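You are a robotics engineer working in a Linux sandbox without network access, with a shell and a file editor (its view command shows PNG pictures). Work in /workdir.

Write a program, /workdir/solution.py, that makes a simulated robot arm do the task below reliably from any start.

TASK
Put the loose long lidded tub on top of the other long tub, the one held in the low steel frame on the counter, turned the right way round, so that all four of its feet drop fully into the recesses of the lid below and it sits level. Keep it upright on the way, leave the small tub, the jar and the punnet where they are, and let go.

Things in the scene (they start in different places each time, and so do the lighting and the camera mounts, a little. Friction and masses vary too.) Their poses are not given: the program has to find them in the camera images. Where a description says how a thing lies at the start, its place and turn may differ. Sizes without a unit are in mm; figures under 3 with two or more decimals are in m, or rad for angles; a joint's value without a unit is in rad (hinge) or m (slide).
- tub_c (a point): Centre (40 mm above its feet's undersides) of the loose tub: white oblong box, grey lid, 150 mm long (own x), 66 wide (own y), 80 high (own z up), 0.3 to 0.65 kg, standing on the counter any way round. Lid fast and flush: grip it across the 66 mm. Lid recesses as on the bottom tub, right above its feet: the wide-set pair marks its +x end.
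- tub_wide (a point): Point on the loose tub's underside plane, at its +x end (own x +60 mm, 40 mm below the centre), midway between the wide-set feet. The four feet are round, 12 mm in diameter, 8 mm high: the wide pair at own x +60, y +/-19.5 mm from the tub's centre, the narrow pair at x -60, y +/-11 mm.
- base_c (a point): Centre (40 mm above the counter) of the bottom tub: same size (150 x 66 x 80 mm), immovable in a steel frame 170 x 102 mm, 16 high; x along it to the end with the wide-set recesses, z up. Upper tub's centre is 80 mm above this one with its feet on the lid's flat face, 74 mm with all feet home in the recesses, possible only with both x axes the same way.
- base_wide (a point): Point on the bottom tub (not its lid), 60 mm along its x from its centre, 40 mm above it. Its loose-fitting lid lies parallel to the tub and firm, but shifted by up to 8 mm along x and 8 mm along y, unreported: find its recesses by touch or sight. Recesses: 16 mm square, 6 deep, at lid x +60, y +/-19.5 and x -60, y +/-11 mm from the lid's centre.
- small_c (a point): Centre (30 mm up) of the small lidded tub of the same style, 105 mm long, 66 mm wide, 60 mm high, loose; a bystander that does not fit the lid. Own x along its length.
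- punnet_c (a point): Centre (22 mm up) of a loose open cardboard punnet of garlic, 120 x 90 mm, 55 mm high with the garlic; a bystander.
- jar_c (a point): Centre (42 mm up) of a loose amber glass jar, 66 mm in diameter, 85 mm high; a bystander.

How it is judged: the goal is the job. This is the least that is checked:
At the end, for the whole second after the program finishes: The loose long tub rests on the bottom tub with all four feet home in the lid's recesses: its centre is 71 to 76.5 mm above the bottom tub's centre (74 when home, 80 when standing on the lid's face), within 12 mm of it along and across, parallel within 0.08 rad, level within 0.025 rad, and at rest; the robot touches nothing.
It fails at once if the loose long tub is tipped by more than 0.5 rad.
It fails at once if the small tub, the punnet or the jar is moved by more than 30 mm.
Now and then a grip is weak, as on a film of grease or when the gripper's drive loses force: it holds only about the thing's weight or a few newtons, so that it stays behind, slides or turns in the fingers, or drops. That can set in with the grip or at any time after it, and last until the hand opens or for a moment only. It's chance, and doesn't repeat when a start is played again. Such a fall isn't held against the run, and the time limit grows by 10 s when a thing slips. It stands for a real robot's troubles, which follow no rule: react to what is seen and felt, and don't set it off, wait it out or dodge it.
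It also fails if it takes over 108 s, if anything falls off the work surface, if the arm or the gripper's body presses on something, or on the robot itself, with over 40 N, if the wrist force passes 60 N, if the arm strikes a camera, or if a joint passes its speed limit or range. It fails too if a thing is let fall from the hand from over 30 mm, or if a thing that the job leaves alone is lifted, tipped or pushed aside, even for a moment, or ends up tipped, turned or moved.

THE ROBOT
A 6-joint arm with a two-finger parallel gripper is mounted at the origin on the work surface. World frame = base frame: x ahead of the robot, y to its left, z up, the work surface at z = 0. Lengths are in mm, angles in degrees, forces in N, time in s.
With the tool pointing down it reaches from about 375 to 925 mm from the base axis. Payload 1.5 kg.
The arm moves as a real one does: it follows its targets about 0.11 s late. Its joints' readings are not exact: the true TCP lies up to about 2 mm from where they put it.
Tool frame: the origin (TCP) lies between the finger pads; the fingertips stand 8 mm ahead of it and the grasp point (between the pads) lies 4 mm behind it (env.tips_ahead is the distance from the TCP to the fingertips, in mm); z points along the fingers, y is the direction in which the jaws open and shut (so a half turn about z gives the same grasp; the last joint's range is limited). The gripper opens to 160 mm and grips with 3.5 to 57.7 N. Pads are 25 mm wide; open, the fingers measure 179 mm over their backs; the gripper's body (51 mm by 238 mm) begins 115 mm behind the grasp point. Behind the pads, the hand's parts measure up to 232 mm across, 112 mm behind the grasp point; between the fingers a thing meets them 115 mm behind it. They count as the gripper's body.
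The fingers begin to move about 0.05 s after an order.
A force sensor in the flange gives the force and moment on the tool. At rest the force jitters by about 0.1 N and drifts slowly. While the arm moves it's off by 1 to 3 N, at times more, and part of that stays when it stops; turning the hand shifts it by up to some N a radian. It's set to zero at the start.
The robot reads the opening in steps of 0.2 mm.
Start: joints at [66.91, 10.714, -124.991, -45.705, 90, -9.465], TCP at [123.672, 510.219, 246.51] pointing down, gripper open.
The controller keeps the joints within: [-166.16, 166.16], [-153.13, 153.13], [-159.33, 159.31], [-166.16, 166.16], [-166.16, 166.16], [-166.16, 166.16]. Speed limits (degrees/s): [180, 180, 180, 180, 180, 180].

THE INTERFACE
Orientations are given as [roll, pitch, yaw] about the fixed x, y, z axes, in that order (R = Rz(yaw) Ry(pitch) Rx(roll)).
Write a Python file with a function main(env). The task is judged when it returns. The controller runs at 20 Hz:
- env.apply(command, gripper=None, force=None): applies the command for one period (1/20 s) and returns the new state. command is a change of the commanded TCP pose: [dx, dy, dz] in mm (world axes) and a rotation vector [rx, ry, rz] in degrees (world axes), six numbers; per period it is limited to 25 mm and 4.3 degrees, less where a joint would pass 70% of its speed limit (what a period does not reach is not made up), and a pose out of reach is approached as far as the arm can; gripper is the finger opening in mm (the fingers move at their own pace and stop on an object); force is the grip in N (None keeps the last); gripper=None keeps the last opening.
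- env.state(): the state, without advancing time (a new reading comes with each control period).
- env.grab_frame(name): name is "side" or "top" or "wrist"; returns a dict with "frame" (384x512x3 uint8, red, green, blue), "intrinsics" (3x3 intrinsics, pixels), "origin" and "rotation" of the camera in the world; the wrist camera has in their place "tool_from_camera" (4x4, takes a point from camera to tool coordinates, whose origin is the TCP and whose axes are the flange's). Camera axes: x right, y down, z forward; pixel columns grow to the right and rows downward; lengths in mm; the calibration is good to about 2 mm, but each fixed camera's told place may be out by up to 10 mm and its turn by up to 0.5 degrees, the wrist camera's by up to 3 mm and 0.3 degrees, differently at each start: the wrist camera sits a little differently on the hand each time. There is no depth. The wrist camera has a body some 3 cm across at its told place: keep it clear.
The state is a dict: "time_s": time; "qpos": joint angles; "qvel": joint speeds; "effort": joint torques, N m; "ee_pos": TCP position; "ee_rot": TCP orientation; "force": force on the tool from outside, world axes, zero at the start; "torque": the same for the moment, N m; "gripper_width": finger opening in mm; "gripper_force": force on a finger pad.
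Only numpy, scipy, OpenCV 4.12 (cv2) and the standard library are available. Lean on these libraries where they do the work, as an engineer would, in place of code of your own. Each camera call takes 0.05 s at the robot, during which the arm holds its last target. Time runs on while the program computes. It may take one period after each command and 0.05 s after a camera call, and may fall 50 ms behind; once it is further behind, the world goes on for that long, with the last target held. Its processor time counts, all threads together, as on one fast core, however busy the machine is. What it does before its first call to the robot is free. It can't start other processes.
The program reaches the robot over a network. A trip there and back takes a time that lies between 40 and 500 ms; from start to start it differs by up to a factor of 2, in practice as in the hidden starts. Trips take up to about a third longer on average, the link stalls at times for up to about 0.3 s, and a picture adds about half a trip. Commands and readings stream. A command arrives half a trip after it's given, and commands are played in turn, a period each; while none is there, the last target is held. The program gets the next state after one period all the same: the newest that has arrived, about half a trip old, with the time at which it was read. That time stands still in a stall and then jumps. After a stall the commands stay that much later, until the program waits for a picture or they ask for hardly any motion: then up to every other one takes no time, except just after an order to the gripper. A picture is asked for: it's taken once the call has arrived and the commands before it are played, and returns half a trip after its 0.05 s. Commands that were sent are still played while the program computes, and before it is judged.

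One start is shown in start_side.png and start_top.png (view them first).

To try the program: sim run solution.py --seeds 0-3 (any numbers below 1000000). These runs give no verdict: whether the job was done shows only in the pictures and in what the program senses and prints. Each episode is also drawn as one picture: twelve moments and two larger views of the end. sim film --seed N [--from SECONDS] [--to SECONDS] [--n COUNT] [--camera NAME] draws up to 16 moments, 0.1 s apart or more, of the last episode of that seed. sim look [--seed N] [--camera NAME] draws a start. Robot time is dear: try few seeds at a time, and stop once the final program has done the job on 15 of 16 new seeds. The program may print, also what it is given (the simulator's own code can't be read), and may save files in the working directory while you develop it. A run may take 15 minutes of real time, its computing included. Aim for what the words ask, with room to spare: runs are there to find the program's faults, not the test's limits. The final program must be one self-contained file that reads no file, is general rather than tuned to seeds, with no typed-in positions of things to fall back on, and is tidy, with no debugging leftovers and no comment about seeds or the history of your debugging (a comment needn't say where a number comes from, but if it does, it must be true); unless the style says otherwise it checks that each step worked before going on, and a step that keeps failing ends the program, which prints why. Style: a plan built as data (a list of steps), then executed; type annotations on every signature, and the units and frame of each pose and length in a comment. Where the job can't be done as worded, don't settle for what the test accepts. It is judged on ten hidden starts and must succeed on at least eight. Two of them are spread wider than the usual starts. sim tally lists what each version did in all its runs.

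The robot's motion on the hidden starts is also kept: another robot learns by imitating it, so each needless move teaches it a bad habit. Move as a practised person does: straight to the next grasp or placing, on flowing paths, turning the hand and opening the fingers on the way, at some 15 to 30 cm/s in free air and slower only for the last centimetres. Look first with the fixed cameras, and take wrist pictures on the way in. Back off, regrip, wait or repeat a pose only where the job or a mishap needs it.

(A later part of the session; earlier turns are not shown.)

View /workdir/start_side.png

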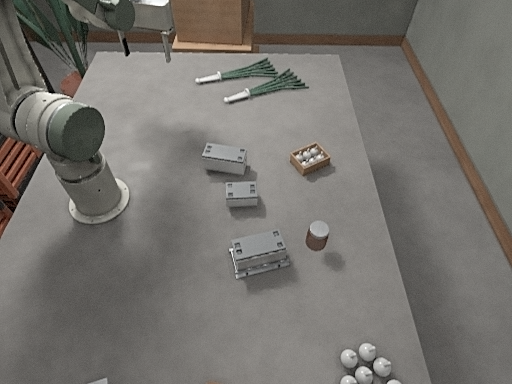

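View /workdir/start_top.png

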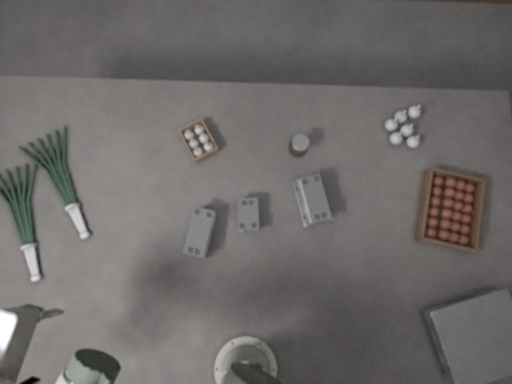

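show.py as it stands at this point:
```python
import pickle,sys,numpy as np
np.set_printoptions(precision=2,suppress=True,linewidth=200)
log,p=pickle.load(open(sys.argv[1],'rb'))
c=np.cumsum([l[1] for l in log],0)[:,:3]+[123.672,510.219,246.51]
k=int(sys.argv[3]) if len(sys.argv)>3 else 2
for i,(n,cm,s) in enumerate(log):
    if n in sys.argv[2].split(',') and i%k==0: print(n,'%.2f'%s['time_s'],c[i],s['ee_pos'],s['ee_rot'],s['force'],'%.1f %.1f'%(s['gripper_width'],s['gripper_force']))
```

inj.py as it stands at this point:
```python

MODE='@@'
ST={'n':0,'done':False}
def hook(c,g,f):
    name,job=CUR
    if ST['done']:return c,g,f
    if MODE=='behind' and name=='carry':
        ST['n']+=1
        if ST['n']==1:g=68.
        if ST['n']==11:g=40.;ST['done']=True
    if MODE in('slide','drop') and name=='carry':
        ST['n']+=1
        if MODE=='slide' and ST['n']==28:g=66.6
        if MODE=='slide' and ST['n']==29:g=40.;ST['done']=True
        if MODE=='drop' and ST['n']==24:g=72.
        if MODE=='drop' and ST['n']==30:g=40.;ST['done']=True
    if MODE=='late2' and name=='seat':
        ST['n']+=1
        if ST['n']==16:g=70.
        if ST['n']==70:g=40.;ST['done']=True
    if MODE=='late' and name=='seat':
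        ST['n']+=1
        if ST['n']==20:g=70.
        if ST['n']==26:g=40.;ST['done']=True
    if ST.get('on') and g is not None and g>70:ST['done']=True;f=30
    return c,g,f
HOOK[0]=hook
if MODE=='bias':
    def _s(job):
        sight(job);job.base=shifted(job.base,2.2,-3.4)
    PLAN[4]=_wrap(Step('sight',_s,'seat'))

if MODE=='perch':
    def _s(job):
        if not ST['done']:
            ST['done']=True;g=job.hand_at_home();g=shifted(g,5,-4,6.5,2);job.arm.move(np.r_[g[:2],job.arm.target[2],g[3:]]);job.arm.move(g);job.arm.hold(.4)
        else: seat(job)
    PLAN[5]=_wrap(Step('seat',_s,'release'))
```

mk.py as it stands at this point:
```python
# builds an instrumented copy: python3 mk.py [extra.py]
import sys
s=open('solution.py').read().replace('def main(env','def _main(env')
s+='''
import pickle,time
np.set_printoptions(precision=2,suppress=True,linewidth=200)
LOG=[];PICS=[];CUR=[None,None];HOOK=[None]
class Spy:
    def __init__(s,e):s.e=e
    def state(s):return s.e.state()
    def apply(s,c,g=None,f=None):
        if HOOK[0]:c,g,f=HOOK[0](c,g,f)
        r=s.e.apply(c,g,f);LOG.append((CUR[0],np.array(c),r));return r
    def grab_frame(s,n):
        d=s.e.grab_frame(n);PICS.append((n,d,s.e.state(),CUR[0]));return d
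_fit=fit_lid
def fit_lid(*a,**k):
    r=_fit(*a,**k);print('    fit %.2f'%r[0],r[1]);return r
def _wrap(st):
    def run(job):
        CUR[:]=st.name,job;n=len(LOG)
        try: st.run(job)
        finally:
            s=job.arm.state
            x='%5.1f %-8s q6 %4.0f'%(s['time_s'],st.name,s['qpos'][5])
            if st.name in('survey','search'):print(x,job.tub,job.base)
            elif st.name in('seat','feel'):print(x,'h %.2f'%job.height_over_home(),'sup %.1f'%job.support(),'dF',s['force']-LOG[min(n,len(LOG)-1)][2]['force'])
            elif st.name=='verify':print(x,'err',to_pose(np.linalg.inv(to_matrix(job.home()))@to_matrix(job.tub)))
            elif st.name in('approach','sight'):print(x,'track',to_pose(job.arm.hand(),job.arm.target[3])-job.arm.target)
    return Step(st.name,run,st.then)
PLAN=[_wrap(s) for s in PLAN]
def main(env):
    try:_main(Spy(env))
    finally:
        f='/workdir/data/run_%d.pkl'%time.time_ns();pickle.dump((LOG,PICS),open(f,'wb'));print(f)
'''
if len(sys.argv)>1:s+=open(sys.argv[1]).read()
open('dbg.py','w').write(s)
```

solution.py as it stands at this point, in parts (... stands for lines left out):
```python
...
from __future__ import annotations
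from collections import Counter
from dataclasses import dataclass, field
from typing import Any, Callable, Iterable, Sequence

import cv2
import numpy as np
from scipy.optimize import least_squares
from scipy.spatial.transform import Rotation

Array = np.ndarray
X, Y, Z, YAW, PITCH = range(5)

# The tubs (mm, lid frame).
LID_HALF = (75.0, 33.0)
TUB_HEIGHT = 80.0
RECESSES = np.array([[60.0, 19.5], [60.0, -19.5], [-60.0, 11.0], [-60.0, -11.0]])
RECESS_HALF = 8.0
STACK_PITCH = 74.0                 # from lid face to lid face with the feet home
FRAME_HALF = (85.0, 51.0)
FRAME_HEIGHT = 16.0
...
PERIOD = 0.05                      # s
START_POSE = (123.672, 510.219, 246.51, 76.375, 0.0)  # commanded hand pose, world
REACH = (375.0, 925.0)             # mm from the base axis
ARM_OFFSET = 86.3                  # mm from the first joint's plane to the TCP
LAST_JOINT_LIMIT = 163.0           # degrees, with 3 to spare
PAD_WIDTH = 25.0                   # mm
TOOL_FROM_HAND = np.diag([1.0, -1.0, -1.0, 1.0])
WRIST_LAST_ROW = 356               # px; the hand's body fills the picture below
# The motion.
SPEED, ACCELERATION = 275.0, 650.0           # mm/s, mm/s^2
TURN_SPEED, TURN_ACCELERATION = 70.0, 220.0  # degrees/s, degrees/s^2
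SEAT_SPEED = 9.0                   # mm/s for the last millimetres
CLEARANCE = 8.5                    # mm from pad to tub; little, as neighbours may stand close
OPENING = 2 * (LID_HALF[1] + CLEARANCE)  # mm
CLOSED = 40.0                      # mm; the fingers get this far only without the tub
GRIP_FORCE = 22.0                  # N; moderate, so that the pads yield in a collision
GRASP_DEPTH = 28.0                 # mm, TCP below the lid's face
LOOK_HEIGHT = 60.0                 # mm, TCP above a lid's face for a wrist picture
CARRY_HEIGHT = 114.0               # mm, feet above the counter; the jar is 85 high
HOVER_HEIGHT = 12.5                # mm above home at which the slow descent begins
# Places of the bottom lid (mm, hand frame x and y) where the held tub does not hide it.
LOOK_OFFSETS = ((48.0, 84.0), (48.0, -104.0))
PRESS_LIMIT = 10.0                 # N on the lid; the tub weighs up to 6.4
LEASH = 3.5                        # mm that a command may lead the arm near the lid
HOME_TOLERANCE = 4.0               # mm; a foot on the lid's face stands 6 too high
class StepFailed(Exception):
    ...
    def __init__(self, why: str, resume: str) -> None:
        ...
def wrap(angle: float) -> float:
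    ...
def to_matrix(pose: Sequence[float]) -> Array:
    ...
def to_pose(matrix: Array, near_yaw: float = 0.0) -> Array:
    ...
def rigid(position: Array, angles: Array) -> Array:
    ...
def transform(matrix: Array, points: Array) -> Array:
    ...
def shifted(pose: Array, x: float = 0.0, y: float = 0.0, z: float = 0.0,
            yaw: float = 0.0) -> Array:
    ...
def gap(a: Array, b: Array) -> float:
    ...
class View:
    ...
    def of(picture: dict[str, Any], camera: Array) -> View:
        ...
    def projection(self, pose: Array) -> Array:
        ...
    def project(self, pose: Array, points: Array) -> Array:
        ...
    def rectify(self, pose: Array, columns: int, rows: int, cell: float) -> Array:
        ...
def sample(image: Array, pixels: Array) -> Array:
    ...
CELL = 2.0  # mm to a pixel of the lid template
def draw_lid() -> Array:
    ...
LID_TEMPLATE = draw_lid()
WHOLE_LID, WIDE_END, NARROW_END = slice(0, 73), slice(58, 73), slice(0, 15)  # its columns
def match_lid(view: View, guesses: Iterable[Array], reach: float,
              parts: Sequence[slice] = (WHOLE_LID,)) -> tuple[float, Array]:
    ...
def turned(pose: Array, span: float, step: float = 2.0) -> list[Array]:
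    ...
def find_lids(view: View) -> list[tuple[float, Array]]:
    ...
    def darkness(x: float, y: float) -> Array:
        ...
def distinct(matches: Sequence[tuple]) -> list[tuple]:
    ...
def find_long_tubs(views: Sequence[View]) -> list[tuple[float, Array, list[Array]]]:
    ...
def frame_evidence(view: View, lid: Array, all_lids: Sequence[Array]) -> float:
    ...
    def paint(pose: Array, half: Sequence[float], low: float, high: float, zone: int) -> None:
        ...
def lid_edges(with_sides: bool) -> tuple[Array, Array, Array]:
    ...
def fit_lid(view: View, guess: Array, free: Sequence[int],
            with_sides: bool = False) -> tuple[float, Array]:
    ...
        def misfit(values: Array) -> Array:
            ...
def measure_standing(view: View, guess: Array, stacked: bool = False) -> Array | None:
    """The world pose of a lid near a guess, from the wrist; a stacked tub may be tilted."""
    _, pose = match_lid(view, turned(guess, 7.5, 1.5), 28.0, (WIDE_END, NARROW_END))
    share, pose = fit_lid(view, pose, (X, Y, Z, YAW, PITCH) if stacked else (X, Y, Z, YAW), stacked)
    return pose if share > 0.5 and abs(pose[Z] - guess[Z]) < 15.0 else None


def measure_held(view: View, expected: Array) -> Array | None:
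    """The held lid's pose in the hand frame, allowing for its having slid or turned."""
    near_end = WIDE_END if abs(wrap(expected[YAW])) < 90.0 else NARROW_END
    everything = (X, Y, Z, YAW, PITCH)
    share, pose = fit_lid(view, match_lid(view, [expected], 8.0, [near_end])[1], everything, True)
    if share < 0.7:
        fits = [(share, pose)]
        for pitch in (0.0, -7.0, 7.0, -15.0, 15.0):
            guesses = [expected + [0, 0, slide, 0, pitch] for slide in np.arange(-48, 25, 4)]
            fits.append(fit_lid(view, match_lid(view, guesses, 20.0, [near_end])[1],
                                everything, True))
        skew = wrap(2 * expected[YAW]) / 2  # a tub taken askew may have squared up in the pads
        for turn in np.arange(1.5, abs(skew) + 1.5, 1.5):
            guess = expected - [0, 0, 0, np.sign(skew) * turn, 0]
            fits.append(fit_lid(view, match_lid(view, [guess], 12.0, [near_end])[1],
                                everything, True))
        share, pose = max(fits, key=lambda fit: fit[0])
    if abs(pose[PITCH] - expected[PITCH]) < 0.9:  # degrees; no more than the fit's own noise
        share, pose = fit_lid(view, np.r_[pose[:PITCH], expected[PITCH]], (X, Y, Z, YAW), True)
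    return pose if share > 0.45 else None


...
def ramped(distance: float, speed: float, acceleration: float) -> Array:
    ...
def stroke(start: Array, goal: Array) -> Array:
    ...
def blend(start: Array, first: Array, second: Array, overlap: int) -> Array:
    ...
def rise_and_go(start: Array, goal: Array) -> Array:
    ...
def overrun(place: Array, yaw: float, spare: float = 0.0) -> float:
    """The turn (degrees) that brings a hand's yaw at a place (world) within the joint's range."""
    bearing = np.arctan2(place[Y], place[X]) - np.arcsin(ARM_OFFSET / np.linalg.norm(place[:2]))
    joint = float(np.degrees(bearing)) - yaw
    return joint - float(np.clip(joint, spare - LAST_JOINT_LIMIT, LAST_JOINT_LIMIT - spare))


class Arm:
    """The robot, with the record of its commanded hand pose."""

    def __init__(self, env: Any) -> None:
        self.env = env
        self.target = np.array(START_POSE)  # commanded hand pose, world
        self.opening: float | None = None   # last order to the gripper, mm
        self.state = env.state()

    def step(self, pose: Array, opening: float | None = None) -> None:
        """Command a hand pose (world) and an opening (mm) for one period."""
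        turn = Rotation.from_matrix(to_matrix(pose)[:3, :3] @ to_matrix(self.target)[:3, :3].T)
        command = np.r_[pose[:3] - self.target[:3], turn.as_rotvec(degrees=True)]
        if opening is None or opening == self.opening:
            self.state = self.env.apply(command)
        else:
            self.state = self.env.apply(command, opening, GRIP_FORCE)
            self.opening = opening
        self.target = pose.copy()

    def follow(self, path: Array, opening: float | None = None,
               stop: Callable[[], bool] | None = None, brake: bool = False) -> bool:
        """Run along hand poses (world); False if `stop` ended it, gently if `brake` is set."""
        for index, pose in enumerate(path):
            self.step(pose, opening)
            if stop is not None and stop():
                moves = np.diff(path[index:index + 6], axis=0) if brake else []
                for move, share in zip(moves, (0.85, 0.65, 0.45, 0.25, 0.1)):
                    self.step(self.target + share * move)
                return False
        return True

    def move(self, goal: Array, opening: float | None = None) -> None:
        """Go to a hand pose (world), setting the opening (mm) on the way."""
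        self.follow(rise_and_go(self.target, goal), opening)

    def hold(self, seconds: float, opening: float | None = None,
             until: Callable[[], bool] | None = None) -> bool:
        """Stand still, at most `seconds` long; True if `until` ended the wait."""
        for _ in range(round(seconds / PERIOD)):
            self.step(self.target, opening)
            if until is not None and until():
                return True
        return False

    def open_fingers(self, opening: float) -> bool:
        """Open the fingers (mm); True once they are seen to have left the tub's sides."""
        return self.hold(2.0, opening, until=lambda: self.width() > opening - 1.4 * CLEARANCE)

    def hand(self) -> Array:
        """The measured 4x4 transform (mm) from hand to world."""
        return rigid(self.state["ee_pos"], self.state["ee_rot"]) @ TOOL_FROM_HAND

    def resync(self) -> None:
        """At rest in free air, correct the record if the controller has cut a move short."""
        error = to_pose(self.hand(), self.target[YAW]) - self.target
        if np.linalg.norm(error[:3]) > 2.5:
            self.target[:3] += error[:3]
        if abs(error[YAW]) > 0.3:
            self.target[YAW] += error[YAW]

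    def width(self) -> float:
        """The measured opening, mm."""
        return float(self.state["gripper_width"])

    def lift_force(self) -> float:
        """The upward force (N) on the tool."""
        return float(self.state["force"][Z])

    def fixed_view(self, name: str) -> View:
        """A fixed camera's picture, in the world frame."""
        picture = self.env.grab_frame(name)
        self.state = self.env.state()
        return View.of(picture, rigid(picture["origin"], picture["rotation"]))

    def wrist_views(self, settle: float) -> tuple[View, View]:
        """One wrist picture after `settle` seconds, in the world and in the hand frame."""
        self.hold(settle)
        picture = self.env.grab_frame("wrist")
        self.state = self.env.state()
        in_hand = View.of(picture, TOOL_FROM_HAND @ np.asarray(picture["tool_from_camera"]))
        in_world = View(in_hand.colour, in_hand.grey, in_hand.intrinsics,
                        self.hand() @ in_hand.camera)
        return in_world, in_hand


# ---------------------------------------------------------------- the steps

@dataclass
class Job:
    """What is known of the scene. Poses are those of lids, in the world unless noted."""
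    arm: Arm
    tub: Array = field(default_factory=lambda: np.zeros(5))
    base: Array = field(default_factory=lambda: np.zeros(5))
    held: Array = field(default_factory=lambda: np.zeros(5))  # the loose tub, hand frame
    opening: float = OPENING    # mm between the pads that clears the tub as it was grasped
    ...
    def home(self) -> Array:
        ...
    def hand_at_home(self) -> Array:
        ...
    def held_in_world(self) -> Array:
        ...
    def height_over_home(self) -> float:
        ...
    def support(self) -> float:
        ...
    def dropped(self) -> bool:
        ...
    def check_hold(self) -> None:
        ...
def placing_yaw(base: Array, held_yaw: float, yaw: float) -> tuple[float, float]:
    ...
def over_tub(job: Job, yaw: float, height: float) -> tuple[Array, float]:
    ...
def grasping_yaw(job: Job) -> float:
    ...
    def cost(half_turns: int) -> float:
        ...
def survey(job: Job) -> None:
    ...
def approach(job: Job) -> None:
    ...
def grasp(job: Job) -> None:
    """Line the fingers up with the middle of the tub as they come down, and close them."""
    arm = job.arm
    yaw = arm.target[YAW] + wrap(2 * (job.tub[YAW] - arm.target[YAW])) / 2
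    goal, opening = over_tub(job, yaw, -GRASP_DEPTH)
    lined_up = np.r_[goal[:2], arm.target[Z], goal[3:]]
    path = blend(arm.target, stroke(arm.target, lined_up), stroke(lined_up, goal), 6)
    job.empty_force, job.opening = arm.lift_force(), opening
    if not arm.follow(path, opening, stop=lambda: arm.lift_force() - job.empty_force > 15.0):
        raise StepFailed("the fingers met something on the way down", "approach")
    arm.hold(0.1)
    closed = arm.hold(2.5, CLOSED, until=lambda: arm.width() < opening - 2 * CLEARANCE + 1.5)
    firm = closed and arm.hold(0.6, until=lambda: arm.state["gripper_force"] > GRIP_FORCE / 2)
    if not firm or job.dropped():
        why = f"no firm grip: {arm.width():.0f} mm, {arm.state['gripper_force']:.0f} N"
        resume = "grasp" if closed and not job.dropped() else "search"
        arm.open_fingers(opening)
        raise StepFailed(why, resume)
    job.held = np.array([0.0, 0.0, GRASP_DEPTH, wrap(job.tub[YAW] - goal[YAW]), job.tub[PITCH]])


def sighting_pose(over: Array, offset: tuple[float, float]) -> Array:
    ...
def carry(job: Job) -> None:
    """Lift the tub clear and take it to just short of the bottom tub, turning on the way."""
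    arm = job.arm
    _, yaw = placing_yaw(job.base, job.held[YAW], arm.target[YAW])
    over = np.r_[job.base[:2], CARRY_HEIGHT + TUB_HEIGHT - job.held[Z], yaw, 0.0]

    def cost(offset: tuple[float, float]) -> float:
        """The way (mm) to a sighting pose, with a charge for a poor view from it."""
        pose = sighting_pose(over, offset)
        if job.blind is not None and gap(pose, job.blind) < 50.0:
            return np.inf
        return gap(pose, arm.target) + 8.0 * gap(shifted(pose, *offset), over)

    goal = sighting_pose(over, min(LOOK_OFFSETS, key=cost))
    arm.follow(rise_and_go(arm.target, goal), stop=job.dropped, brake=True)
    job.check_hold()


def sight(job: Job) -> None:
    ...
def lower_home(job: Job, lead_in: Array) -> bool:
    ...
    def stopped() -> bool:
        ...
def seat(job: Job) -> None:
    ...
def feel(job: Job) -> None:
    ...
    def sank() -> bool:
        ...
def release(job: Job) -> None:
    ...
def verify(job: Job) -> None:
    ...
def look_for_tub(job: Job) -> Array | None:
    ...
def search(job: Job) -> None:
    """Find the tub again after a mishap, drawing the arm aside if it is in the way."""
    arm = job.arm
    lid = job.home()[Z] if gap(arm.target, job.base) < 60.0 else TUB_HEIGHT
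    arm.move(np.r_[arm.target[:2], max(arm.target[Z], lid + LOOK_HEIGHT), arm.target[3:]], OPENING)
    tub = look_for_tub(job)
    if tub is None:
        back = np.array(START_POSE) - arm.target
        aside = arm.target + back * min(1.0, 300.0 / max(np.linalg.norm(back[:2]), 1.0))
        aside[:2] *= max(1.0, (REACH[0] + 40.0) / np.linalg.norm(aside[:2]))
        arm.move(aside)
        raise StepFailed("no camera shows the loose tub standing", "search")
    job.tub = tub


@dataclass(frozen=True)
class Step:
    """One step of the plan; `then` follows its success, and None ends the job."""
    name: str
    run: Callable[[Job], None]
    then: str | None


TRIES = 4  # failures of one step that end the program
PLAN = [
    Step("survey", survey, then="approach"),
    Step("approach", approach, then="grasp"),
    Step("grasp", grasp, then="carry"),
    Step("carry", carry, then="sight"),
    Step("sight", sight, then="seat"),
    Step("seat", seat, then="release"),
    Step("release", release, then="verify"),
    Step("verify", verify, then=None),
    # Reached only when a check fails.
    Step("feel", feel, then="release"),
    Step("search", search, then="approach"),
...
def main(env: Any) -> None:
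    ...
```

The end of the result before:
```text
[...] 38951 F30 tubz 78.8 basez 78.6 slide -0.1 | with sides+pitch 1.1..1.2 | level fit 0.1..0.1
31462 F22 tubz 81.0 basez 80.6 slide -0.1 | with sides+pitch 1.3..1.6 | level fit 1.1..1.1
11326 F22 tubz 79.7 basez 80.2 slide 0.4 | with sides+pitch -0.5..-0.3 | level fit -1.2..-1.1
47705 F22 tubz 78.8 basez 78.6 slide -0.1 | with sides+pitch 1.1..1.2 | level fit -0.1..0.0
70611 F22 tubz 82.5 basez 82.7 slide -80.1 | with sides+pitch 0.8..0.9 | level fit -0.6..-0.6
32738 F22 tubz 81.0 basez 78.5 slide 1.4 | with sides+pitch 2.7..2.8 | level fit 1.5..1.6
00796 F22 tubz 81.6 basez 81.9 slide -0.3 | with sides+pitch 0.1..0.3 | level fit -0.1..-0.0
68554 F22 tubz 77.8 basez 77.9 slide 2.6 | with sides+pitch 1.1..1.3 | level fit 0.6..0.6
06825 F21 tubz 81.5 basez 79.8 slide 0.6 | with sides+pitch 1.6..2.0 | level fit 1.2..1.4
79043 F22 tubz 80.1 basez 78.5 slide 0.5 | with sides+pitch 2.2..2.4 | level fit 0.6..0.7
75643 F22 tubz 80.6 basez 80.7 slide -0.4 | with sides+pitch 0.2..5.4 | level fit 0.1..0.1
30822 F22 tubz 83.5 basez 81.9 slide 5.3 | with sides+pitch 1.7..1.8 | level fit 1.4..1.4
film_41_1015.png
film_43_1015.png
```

```bash
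cd /workdir; python3 - <<'E'
s=open('solution.py').read()
def rep(a,b):
    global s
    assert s.count(a)==1,(s.count(a),a); s=s.replace(a,b)
rep('''    share, pose = fit_lid(view, pose, (X, Y, Z, YAW, PITCH) if stacked else (X, Y, Z, YAW), stacked)
''','''    share, pose = fit_lid(view, pose, LEVEL)
    if stacked:  # edges of the tub below can pass for the lid's sides: trust the lesser tilt
        fits = [fit_lid(view, pose, TILTED, with_sides) for with_sides in (False, True)]
        share, pose = min(fits, key=lambda fit: (fit[0] <= 0.5, abs(fit[1][PITCH])))
''')
rep("X, Y, Z, YAW, PITCH = range(5)\n","X, Y, Z, YAW, PITCH = range(5)\nLEVEL, TILTED = (X, Y, Z, YAW), (X, Y, Z, YAW, PITCH)  # the parts of a pose that a fit may vary\n")
rep("    everything = (X, Y, Z, YAW, PITCH)\n","")
s=s.replace("""[near_end])[1],
                                everything, True))""","[near_end])[1], TILTED, True))").replace("everything, True","TILTED, True")
rep("expected[PITCH]], (X, Y, Z, YAW), True)","expected[PITCH]], LEVEL, True)")
open('solution.py','w').write(s)
E
awk 'length>100{print FILENAME": "FNR}' solution.py; python3 t6.py | cut -d'|' -f2 | tr '\n' ' '; echo; python3 show.py data/run_1799222667524030822.pkl carry 3 | cut -c1-140 | head -34
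```

```text
 with sides+pitch -0.1..0.3   with sides+pitch 1.0..1.2   with sides+pitch 1.4..1.5   with sides+pitch 0.7..1.0   with sides+pitch 0.7..0.8   with sides+pitch 0.8..0.9   with sides+pitch -0.3..-0.2   with sides+pitch 1.7..1.8   with sides+pitch 1.1..1.2   with sides+pitch 0.4..0.5   with sides+pitch 0.3..0.5   with sides+pitch 1.4..1.6   with sides+pitch -0.4..-0.3   with sides+pitch 0.5..0.7   with sides+pitch -0.6..-0.4   with sides+pitch 1.7..1.9   with sides+pitch 0.1..0.3   with sides+pitch 1.1..1.3   with sides+pitch 1.7..2.1   with sides+pitch 1.1..1.5   with sides+pitch 0.3..0.6   with sides+pitch 1.4..1.8  
carry 6.83 [587.46 317.21  59.19] [587.55 317.93  57.61] [-179.99    0.06 -121.46] [-3.8   2.98  0.26] 65.9 22.0
carry 6.98 [587.46 317.21  71.37] [587.53 317.89  57.62] [ 179.99    0.08 -121.45] [-3.41  3.17 -0.07] 65.9 12.5
carry 7.10 [587.46 317.21  96.31] [587.52 317.85  57.61] [ 179.98    0.08 -121.45] [-3.48  3.75  0.08] 65.9 12.4
carry 7.28 [587.46 317.21 126.93] [586.67 316.48  58.99] [ 179.96   -0.16 -121.47] [-3.86  2.93 -2.44] 65.9 12.4
carry 7.42 [587.32 316.77 151.86] [586.48 316.16  71.32] [ 179.93   -0.22 -121.48] [-4.54  2.31 -3.45] 65.9 12.4
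carry 7.56 [585.17 310.3  164.05] [586.62 316.33  94.21] [ 179.95   -0.11 -121.48] [-4.42  2.86 -1.24] 52.1 0.0
carry 7.73 [581.35 298.8  165.58] [587.76 316.76 131.34] [-179.86    0.1  -121.46] [-5.22  2.77 -0.04] 40.4 0.0
carry 11.81 [587.33 317.21  57.56] [587.6  317.59  56.28] [-179.99    0.08 -121.39] [-4.84  2.48  2.24] 65.9 22.0
carry 11.97 [587.33 317.21  69.93] [587.66 317.69  56.18] [-180.     0.1 -121.4] [-4.81  2.89  2.68] 65.9 22.0
carry 12.11 [587.33 317.21  95.25] [587.68 317.73  56.1 ] [ 180.     0.1 -121.4] [-4.7   3.23  2.49] 65.9 22.0
carry 12.28 [587.33 317.21 126.33] [585.91 316.13  57.11] [ 179.86   -0.28 -121.39] [-3.15  2.32 -4.73] 65.9 22.0
carry 12.39 [587.18 316.77 151.65] [584.36 315.65  66.35] [ 179.67   -0.46 -121.39] [-3.89  1.62 -8.47] 65.9 22.0
carry 12.57 [585.04 310.31 164.02] [585.36 316.01  98.15] [ 179.84   -0.25 -121.39] [-3.95  3.72 -4.64] 65.9 22.0
carry 12.70 [578.86 291.68 166.  ] [585.35 315.91 124.59] [ 179.86   -0.24 -121.4 ] [-4.59  1.51 -6.24] 65.9 22.0
carry 12.88 [568.5  260.48 166.  ] [586.35 316.14 155.32] [-179.93    0.08 -120.98] [-2.    2.49 -4.12] 65.9 22.0
carry 13.03 [555.84 222.31 166.  ] [584.62 308.55 166.13] [-179.88    0.17 -118.78] [-2.81  4.68 -4.22] 65.9 22.0
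carry 13.18 [542.92 183.39 166.  ] [576.04 287.38 165.29] [ 179.85   -0.16 -113.99] [-4.29  2.11 -6.07] 65.9 22.0
carry 13.32 [530.   144.47 166.  ] [567.29 261.   165.47] [ 179.83   -0.04 -107.07] [-3.95  2.78 -5.18] 65.9 22.0
carry 13.47 [517.09 105.54 166.  ] [554.67 222.57 165.61] [179.81  -0.06 -98.  ] [-4.09  0.69 -5.92] 65.9 22.0
carry 13.62 [504.17  66.62 166.  ] [542.26 183.58 166.32] [179.9   -0.02 -88.3 ] [-3.67  2.68 -4.75] 65.9 22.0
carry 13.77 [491.26  27.7  166.  ] [530.08 146.85 166.46] [179.91   0.01 -79.27] [-1.97  1.52 -4.88] 65.9 22.0
carry 13.93 [478.34 -11.22 166.  ] [516.74 105.78 166.82] [179.96   0.01 -69.13] [-4.48  1.34 -5.77] 65.9 22.0
carry 14.07 [465.42 -50.14 166.  ] [504.    66.89 167.04] [179.99  -0.   -59.51] [-4.72 -0.71 -6.07] 65.9 22.0
carry 14.19 [452.76 -88.31 166.  ] [494.09  36.65 167.18] [-179.99   -0.02  -52.03] [-4.45  0.68 -6.22] 65.9 22.0
carry 14.38 [ 442.4  -119.51  166.  ] [478.48 -10.92 167.36] [-179.98   -0.05  -40.28] [-3.34 -0.44 -6.64] 65.9 22.0
carry 14.51 [ 436.22 -138.14  166.  ] [467.09 -45.52 167.45] [-179.99   -0.07  -31.73] [-3.04 -2.51 -5.84] 65.9 22.0
carry 14.68 [ 434.08 -144.6   166.  ] [453.06 -87.99 167.52] [179.97  -0.08 -21.39] [-2.52 -1.29 -5.84] 65.9 22.0
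```

```bash
cd /workdir; python3 - <<'E'
s=open('solution.py').read()
def rep(a,b):
    global s
    assert s.count(a)==1,(s.count(a),a); s=s.replace(a,b)
rep("GRIP_FORCE = 22.0                  # N; moderate, so that the pads yield in a collision","GRIP_FORCE = 38.0                  # N")
rep('''    firm = closed and arm.hold(0.6, until=lambda: arm.state["gripper_force"] > GRIP_FORCE / 2)''','''    firm = closed and arm.hold(0.6, until=arm.grips_firmly)''')
rep('''    def lift_force(self)''','''    def grips_firmly(self) -> bool:
        """Whether the pads press with most of the force that was ordered."""
        return bool(self.state["gripper_force"] > 0.6 * GRIP_FORCE)

    def lift_force(self)''')
rep("    opening: float = OPENING ","    lift_off: Array = field(default_factory=lambda: np.zeros(5))  # hand pose as the carry began\n    opening: float = OPENING ")
rep('''    arm.follow(rise_and_go(arm.target, goal), stop=job.dropped, brake=True)
    job.check_hold()
''','''    if arm.target[Z] < goal[Z] - 30.0 or gap(arm.target, goal) < 0.0:
        pass
'''.replace('''    if arm.target[Z] < goal[Z] - 30.0 or gap(arm.target, goal) < 0.0:
        pass
''','''    job.lift_off = arm.target.copy()

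    def troubled() -> bool:
        """Whether the tub is gone, or the grip fades while it is still over where it stood."""
        can_return = gap(arm.target, job.lift_off) < 30.0 and goal[Z] - job.lift_off[Z] > 60.0
        return job.dropped() or (can_return and not arm.grips_firmly())

    arrived = arm.follow(rise_and_go(arm.target, goal), stop=troubled, brake=True)
    job.check_hold()
    if not arrived:
        raise StepFailed("the grip is fading", "set down")


def set_down(job: Job) -> None:
    """Put a weakly held tub back where it stood and open the fingers for a fresh grip."""
    arm = job.arm
    arm.hold(0.4, until=job.dropped)
    job.check_hold()
    # Down to here, fingers that have lost the tub cannot strike its lid.
    safe = job.lift_off + [0, 0, GRASP_DEPTH + arm.env.tips_ahead + 3.0, 0, 0]
    safe[Z] = min(safe[Z], arm.target[Z])
    count = int((safe[Z] - job.lift_off[Z]) / (3 * SEAT_SPEED * PERIOD)) + 2
    path = np.r_[stroke(arm.target, safe), np.linspace(safe, job.lift_off, count)]
    if not arm.follow(path, stop=lambda: job.dropped() or arm.lift_force() - job.empty_force > 5.0):
        job.check_hold()
    if not arm.open_fingers(job.opening):
        raise StepFailed("the fingers did not open", "set down")
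'''))
rep('''    Step("search", search''','''    Step("set down", set_down, then="approach"),
    Step("search", search''')
open('solution.py','w').write(s)
i=open('inj.py').read()
i=i.replace("    if MODE=='late2'","    if MODE=='weak' and name=='carry':\n        ST['n']+=1\n        if ST['n']==3:g=40.;f=12.;ST['done']=True\n    if MODE=='late2'");open('inj.py','w').write(i)
E
awk 'length>100{print FILENAME": "FNR}' solution.py
for m in weak:13 late:10; do sed "s/@@/${m%:*}/" inj.py > i2.py; python3 mk.py i2.py; echo "== $m"; sim run dbg.py --seeds ${m#*:}; done; python3 mk.py; sim run dbg.py --seeds 1004,85
```

```text
== weak:13
seed 13: stopped at 6.92 s: the program stopped with an error, or used up its computing time (6.92 s, 0.07 s of it while the program computed)
  peaks (forces smoothed over 0.04 s; joint_speed as a share of its limit): {'wrist_N': 7.98, 'joint_speed': 0.2}
  printed:
    Traceback (most recent call last):
      File "/workdir/dbg.py", line 895, in main
        try:_main(Spy(env))
            ~~~~~^^^^^^^^^^
      File "/workdir/dbg.py", line 856, in _main
        step.run(job)
        ~~~~~~~~^^^^^
      File "/workdir/dbg.py", line 884, in run
        try: st.run(job)
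             ~~~~~~^^^^^
      File "/workdir/dbg.py", line 673, in set_down
        safe = job.lift_off + [0, 0, GRASP_DEPTH + arm.env.tips_ahead + 3.0, 0, 0]
                                                   ^^^^^^^^^^^^^^^^^^
    AttributeError: 'Spy' object has no attribute 'tips_ahead'
      0.7 survey   q6   -9 [504.54  82.49  80.    71.57   0.  ] [ 533.18 -328.42   80.    -14.04    0.  ]
        fit 1.00 [503.48  76.43  81.48  71.52   0.  ]
      4.2 approach q6  -72 track [-0.17  0.41  0.3   0.05 -0.01]
    6.4 s, carry: the grip is fading
    /workdir/data/run_1799222834245163531.pkl
seed 13 drawn, picture: /workdir/pics/film_44_13.png
1 run
== late:10
seed 10: ran (19.97 s, 0.07 s of it while the program computed)
  peaks (forces smoothed over 0.04 s; joint_speed as a share of its limit): {'wrist_N': 7.43, 'joint_speed': 0.29}
  printed:
      0.9 survey   q6   -9 [467.96  82.1   80.   -40.27   0.  ] [ 467.76 -308.3    80.    -20.43    0.  ]
        fit 0.99 [473.82  74.2   78.85 -40.71   0.  ]
      4.3 approach q6   40 track [-0.13  0.28  0.25  0.03 -0.02]
        fit 0.77 [-1.24  2.25 27.54  0.16  0.21]
        fit 0.78 [-1.24  2.23 27.37  0.18  0.  ]
        fit 0.97 [ 473.45 -315.59   78.61  -20.04    0.  ]
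      9.2 sight    q6  -13 track [-0.17  0.77 -0.16  0.06  0.04]
     10.8 seat     q6  -22 h 19.15 sup 10.1 dF [-6.8  -2.89 10.43]
    10.8 s, seat: the tub stopped 19.1 mm short of home
        fit 0.85 [-3.05  2.35 17.65  0.85 -0.4 ]
        fit 0.84 [-3.07  2.36 17.77  0.82  0.  ]
     11.7 feel     q6  -22 h 8.30 sup 0.7 dF [-0.18 -0.13 -4.16]
    11.7 s, feel: the tub has moved in the fingers
        fit 0.83 [-3.08  2.35 17.53  0.87 -0.34]
        fit 0.83 [-3.1   2.36 17.59  0.85  0.  ]
        fit 0.99 [ 472.29 -315.68   79.1   -19.87    0.  ]
     13.7 sight    q6  -32 track [ 0.14  0.17 -0.07  0.02 -0.  ]
     16.5 seat     q6  -22 h 1.23 sup 0.1 dF [ 0.07  0.07 -0.06]
        fit 0.99 [ 472.86 -316.14  153.01  -19.86    0.  ]
        fit 0.98 [ 472.89 -316.13  153.42  -19.85   -0.43]
        fit 0.83 [ 472.92 -316.13  153.57  -19.85   -0.47]
     18.5 verify   q6  -22 err [ 0.72 -0.21  0.32  0.02 -0.43]
    The tub is seated, its lid 74.3 mm above the bottom tub's.
    /workdir/data/run_1799222843869277164.pkl
seed 10 drawn, picture: /workdir/pics/film_45_10.png
1 run
seed 1004: ran (17.03 s, 0.07 s of it while the program computed)
  peaks (forces smoothed over 0.04 s; joint_speed as a share of its limit): {'wrist_N': 11.4, 'joint_speed': 0.54}
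  printed:
      0.9 survey   q6   -9 [ 585.1   304.11   80.   -121.61    0.  ] [ 466.3  -267.3    80.     -7.13    0.  ]
        fit 0.99 [ 587.46  317.24   85.22 -121.44    0.  ]
      5.0 approach q6  142 track [-0.31 -0.34 -0.61 -0.02 -0.06]
        fit 0.89 [ 1.19  0.21 25.78 -0.03  0.58]
        fit 0.90 [ 1.21  0.18 25.5   0.03  0.  ]
        fit 0.95 [ 466.56 -256.71   81.01   -6.64    0.  ]
     10.6 sight    q6  -22 track [ 0.02 -0.28  0.42 -0.02 -0.03]
     13.6 seat     q6  -32 h 2.28 sup 12.9 dF [-3.08  1.66 13.11]
        fit 0.99 [ 468.87 -258.54  157.05   -6.68    0.  ]
        fit 0.99 [ 468.88 -258.55  157.14   -6.67   -0.07]
        fit 0.79 [ 468.92 -258.49  157.56   -6.62   -0.38]
     15.6 verify   q6  -32 err [ 2.52 -1.56  2.13 -0.03 -0.07]
    The tub is seated, its lid 76.1 mm above the bottom tub's.
    /workdir/data/run_1799222852336195550.pkl
seed 85: ran (15.85 s, 0.07 s of it while the program computed)
  peaks (forces smoothed over 0.04 s; joint_speed as a share of its limit): {'wrist_N': 6.91, 'joint_speed': 0.38}
  printed:
      0.6 survey   q6   -9 [ 635.97  122.3    80.   -166.05    0.  ] [486.89 265.35  80.    -1.58   0.  ]
        fit 1.00 [ 635.76  123.35   77.77 -166.4     0.  ]
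      4.3 approach q6  -11 track [-0.67  0.73 -0.35  0.07  0.05]
        fit 0.92 [  -0.43    0.24   28.28 -180.      0.23]
        fit 0.92 [  -0.43    0.26   28.44 -180.02    0.  ]
        fit 0.97 [489.03 267.04  77.64  -1.28   0.  ]
     10.0 sight    q6 -163 track [0.06 0.13 0.32 0.01 0.02]
     12.7 seat     q6 -159 h 1.62 sup 0.2 dF [ 0.1  -0.54  0.11]
        fit 0.99 [490.33 267.24 152.63  -1.25   0.  ]
        fit 0.99 [490.33 267.24 152.78  -1.24   0.15]
        fit 0.95 [490.3  267.28 153.06  -1.26   0.37]
     14.4 verify   q6 -159 err [1.29 0.23 1.14 0.04 0.15]
    The tub is seated, its lid 75.1 mm above the bottom tub's.
    /workdir/data/run_1799222851689495178.pkl
seed 85 drawn, picture: /workdir/pics/film_47_85.png
seed 1004 drawn, picture: /workdir/pics/film_47_1004.png
2 run
```

```bash
cd /workdir; sed -i 's/def __init__(s,e):s.e=e/def __init__(s,e):s.e=e;s.tips_ahead=e.tips_ahead/' mk.py; sed "s/@@/weak/" inj.py > i2.py; python3 mk.py i2.py; sim run dbg.py --seeds 13
```

```text
seed 13: ran (21.52 s, 0.07 s of it while the program computed)
  peaks (forces smoothed over 0.04 s; joint_speed as a share of its limit): {'wrist_N': 8.85, 'joint_speed': 0.28}
  printed:
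      0.7 survey   q6   -9 [504.54  82.49  80.    71.57   0.  ] [ 533.18 -328.42   80.    -14.04    0.  ]
        fit 1.00 [503.48  76.43  81.48  71.52   0.  ]
      4.2 approach q6  -72 track [-0.17  0.41  0.3   0.05 -0.01]
    6.4 s, carry: the grip is fading
        fit 1.00 [504.76  75.79  80.91  71.43   0.  ]
     10.6 approach q6  -73 track [-0.53 -0.02 -0.5  -0.01  0.02]
        fit 0.93 [-0.75 -1.16 28.74 -0.12 -0.17]
        fit 0.91 [-0.75 -1.14 28.85 -0.13  0.  ]
        fit 1.00 [ 531.04 -334.96   82.35  -13.86    0.  ]
     15.3 sight    q6  -18 track [-0.13  0.81 -0.12  0.06  0.02]
     18.2 seat     q6  -26 h 1.20 sup 0.4 dF [-0.57 -0.86  0.39]
        fit 1.00 [ 531.44 -335.41  155.21  -13.92    0.  ]
        fit 1.00 [ 531.45 -335.4   155.51  -13.89   -0.31]
        fit 0.96 [ 531.47 -335.47  155.84  -13.86   -0.53]
     20.1 verify   q6  -26 err [ 0.51 -0.33 -0.84 -0.03 -0.31]
    The tub is seated, its lid 73.2 mm above the bottom tub's.
    /workdir/data/run_1799222875155155852.pkl
seed 13 drawn, picture: /workdir/pics/film_48_13.png
1 run
```

```bash
cd /workdir; sim run solution.py --seeds 2000-2015 > o.txt; grep -v -e drawn -e printed o.txt | sed 's/peaks (forces.*limit)//'; python3 - <<'E'
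import re,cv2,numpy as np
fs=re.findall(r'picture: (\S+)',open('o.txt').read())
T=[]
for f in fs:
    I=cv2.imread(f);T.append(cv2.resize(np.hstack([I[40:200,100:240],I[490:650,1000:1140]]),None,fx=1.7,fy=1.7,interpolation=cv2.INTER_CUBIC))
cv2.imwrite('m.png',np.vstack([np.hstack(T[i:i+4]) for i in range(0,16,4)]))
E
sim tally | tail -8
```

View /workdir/m.png

```text
seed 2000: ran (16.56 s, 0.07 s of it while the program computed)
  : {'wrist_N': 6.4, 'joint_speed': 0.47}
    The tub is seated, its lid 75.3 mm above the bottom tub's.
seed 2001: ran (14.5 s, 0.07 s of it while the program computed)
  : {'wrist_N': 7.88, 'joint_speed': 0.47}
    The tub is seated, its lid 75.0 mm above the bottom tub's.
seed 2002: ran (14.45 s, 0.07 s of it while the program computed)
  : {'wrist_N': 5.66, 'joint_speed': 0.47}
    The tub is seated, its lid 74.2 mm above the bottom tub's.
seed 2003: ran (17.02 s, 0.07 s of it while the program computed)
  : {'wrist_N': 7.92, 'joint_speed': 0.22}
    The tub is seated, its lid 74.1 mm above the bottom tub's.
seed 2004: ran (14.95 s, 0.07 s of it while the program computed)
  : {'wrist_N': 7.8, 'joint_speed': 0.2}
    The tub is seated, its lid 74.2 mm above the bottom tub's.
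seed 2005: ran (16.33 s, 0.21 s of it while the program computed)
  : {'wrist_N': 5.33, 'joint_speed': 0.29}
    The tub is seated, its lid 74.0 mm above the bottom tub's.
seed 2006: ran (17.04 s, 0.07 s of it while the program computed)
  : {'wrist_N': 6.05, 'joint_speed': 0.49}
    The tub is seated, its lid 73.7 mm above the bottom tub's.
seed 2007: ran (15.48 s, 0.07 s of it while the program computed)
  : {'wrist_N': 5.4, 'joint_speed': 0.25}
    The tub is seated, its lid 74.2 mm above the bottom tub's.
seed 2008: ran (17.2 s, 0.07 s of it while the program computed)
  : {'wrist_N': 9.63, 'joint_speed': 0.39}
    The tub is seated, its lid 74.6 mm above the bottom tub's.
seed 2009: ran (14.61 s, 0.07 s of it while the program computed)
  : {'wrist_N': 7.05, 'joint_speed': 0.56}
    The tub is seated, its lid 75.3 mm above the bottom tub's.
seed 2010: ran (16.5 s, 0.07 s of it while the program computed)
  : {'wrist_N': 8.58, 'joint_speed': 0.53}
    The tub is seated, its lid 74.6 mm above the bottom tub's.
seed 2011: ran (14.51 s, 0.07 s of it while the program computed)
  : {'wrist_N': 5.27, 'joint_speed': 0.27}
    The tub is seated, its lid 74.9 mm above the bottom tub's.
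seed 2012: ran (16.56 s, 0.07 s of it while the program computed)
  : {'wrist_N': 11.99, 'joint_speed': 0.51}
    The tub is seated, its lid 76.0 mm above the bottom tub's.
seed 2013: ran (15.52 s, 0.2 s of it while the program computed)
  : {'wrist_N': 5.44, 'joint_speed': 0.28}
    The tub is seated, its lid 73.2 mm above the bottom tub's.
seed 2014: ran (14.08 s, 0.07 s of it while the program computed)
  : {'wrist_N': 7.8, 'joint_speed': 0.38}
    The tub is seated, its lid 75.1 mm above the bottom tub's.
seed 2015: ran (16.12 s, 0.07 s of it while the program computed)
  : {'wrist_N': 7.51, 'joint_speed': 0.31}
    The tub is seated, its lid 73.6 mm above the bottom tub's.
16 run
version 15, dbg.py: 3 runs, on seeds 28,85,100; peak wrist force 8 N, highest fall 0 mm, largest shift of a thing to be left alone 0 mm
version 16, solution.py: 16 runs, on seeds 1000-1015; peak wrist force 11 N, highest fall 0 mm, largest shift of a thing to be left alone 0 mm
version 17, dbg.py: 2 runs, on seeds 1004,1015; peak wrist force 7 N, highest fall 0 mm, largest shift of a thing to be left alone 0 mm
version 18, dbg.py: 1 runs, on seeds 13; peak wrist force 8 N, highest fall 0 mm, largest shift of a thing to be left alone 0 mm
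version 19, dbg.py: 1 runs, on seeds 10; peak wrist force 7 N, highest fall 21 mm, largest shift of a thing to be left alone 0 mm
version 20, dbg.py: 2 runs, on seeds 85,1004; peak wrist force 11 N, highest fall 0 mm, largest shift of a thing to be left alone 0 mm
version 21, dbg.py: 1 runs, on seeds 13; peak wrist force 9 N, highest fall 0 mm, largest shift of a thing to be left alone 0 mm
version 22, solution.py as it stands: 16 runs, on seeds 2000-2015; peak wrist force 12 N, highest fall 0 mm, largest shift of a thing to be left alone 0 mm
```

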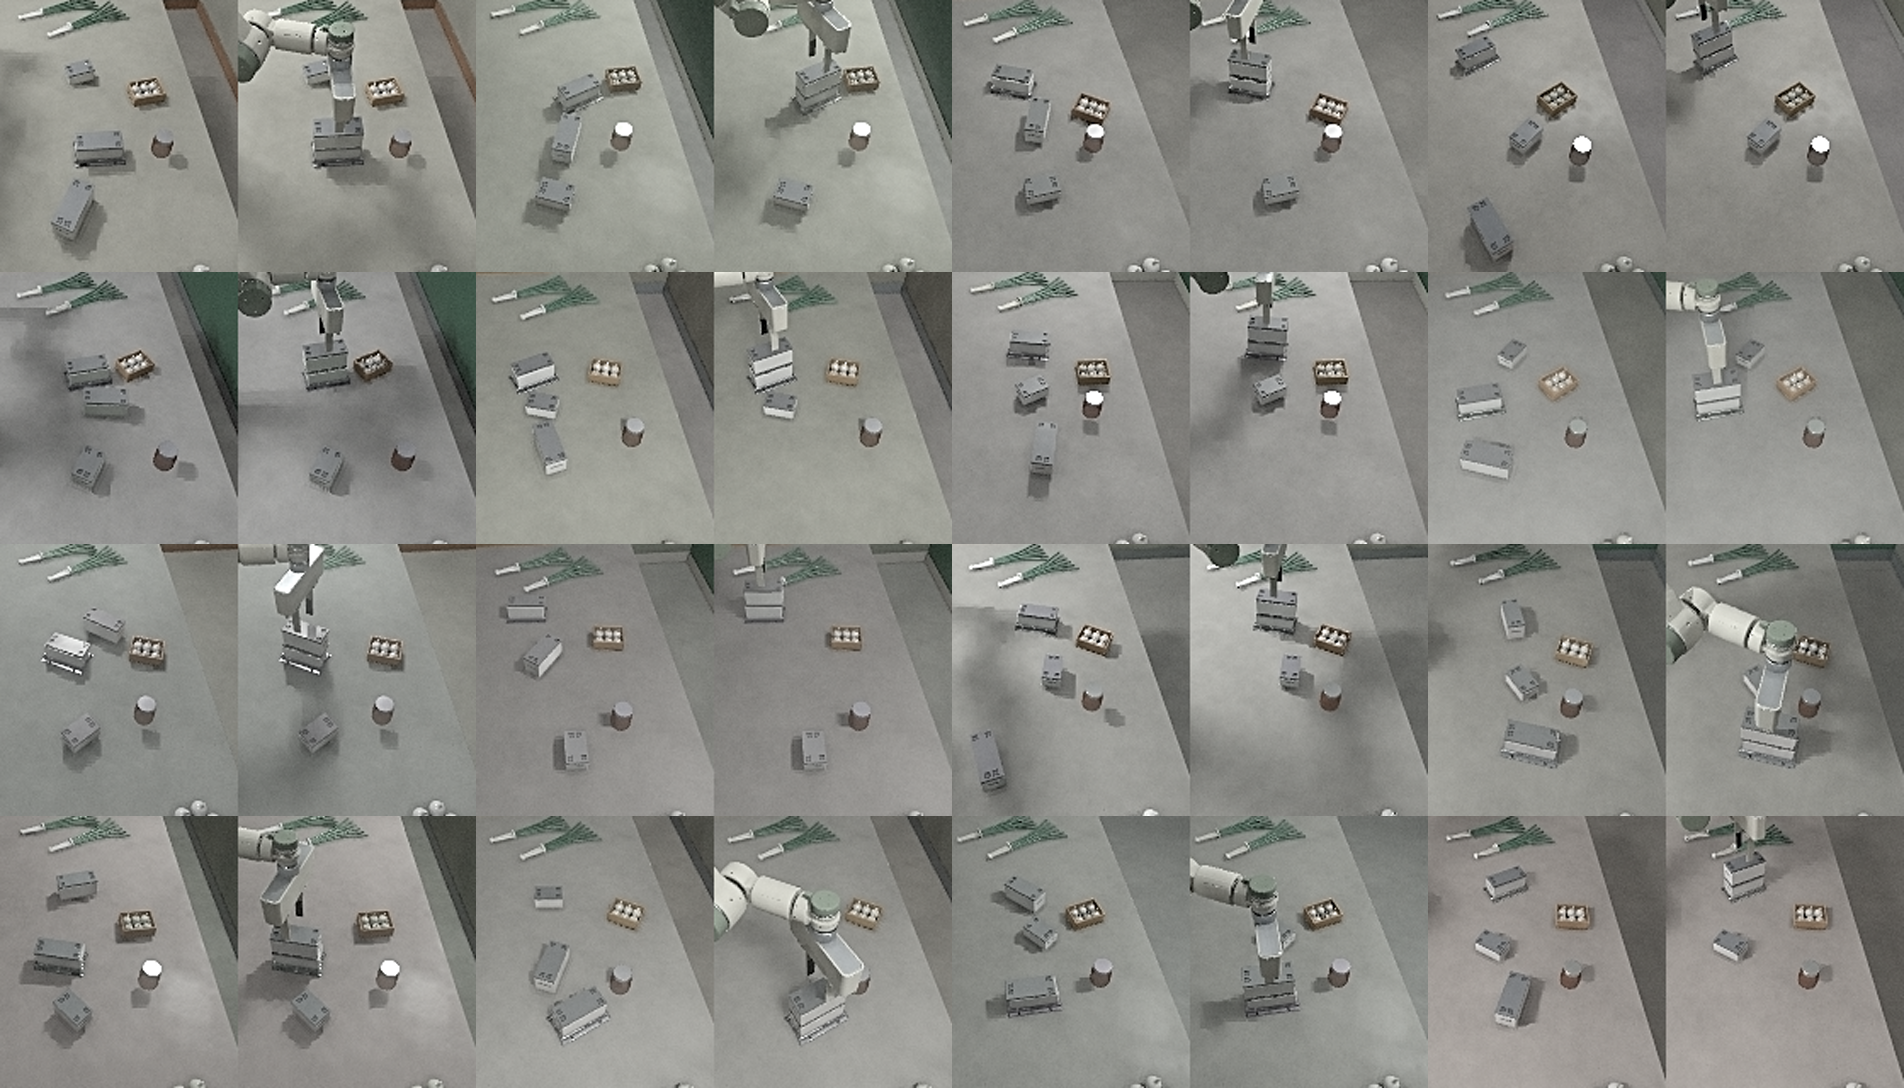

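```bash
cd /workdir; sim tally | cut -c1-190; grep -n -i -e seed -e debug -e todo -e "open(" solution.py; mkdir -p dev; mv bank data *.txt m.png $(ls *.py | grep -v '^solution.py$') dev/; rm -rf __pycache__; ls
```

```text
versions 1-10: 16 runs
version 11, dbg.py: 1 runs, on seeds 11; peak wrist force 6 N, highest fall 0 mm, largest shift of a thing to be left alone 0 mm
version 12, dbg.py: 1 runs, on seeds 10; peak wrist force 31 N, highest fall 23 mm, largest shift of a thing to be left alone 0 mm
version 13, dbg.py: 1 runs, on seeds 12; peak wrist force 8 N, highest fall 0 mm, largest shift of a thing to be left alone 0 mm
version 14, dbg.py: 3 runs, on seeds 22,28-29; peak wrist force 10 N, highest fall 0 mm, largest shift of a thing to be left alone 0 mm
version 15, dbg.py: 3 runs, on seeds 28,85,100; peak wrist force 8 N, highest fall 0 mm, largest shift of a thing to be left alone 0 mm
version 16, solution.py: 16 runs, on seeds 1000-1015; peak wrist force 11 N, highest fall 0 mm, largest shift of a thing to be left alone 0 mm
version 17, dbg.py: 2 runs, on seeds 1004,1015; peak wrist force 7 N, highest fall 0 mm, largest shift of a thing to be left alone 0 mm
version 18, dbg.py: 1 runs, on seeds 13; peak wrist force 8 N, highest fall 0 mm, largest shift of a thing to be left alone 0 mm
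version 19, dbg.py: 1 runs, on seeds 10; peak wrist force 7 N, highest fall 21 mm, largest shift of a thing to be left alone 0 mm
version 20, dbg.py: 2 runs, on seeds 85,1004; peak wrist force 11 N, highest fall 0 mm, largest shift of a thing to be left alone 0 mm
version 21, dbg.py: 1 runs, on seeds 13; peak wrist force 9 N, highest fall 0 mm, largest shift of a thing to be left alone 0 mm
version 22, solution.py as it stands: 16 runs, on seeds 2000-2015; peak wrist force 12 N, highest fall 0 mm, largest shift of a thing to be left alone 0 mm
dev
pics
solution.py
start_side.png
start_top.png
```

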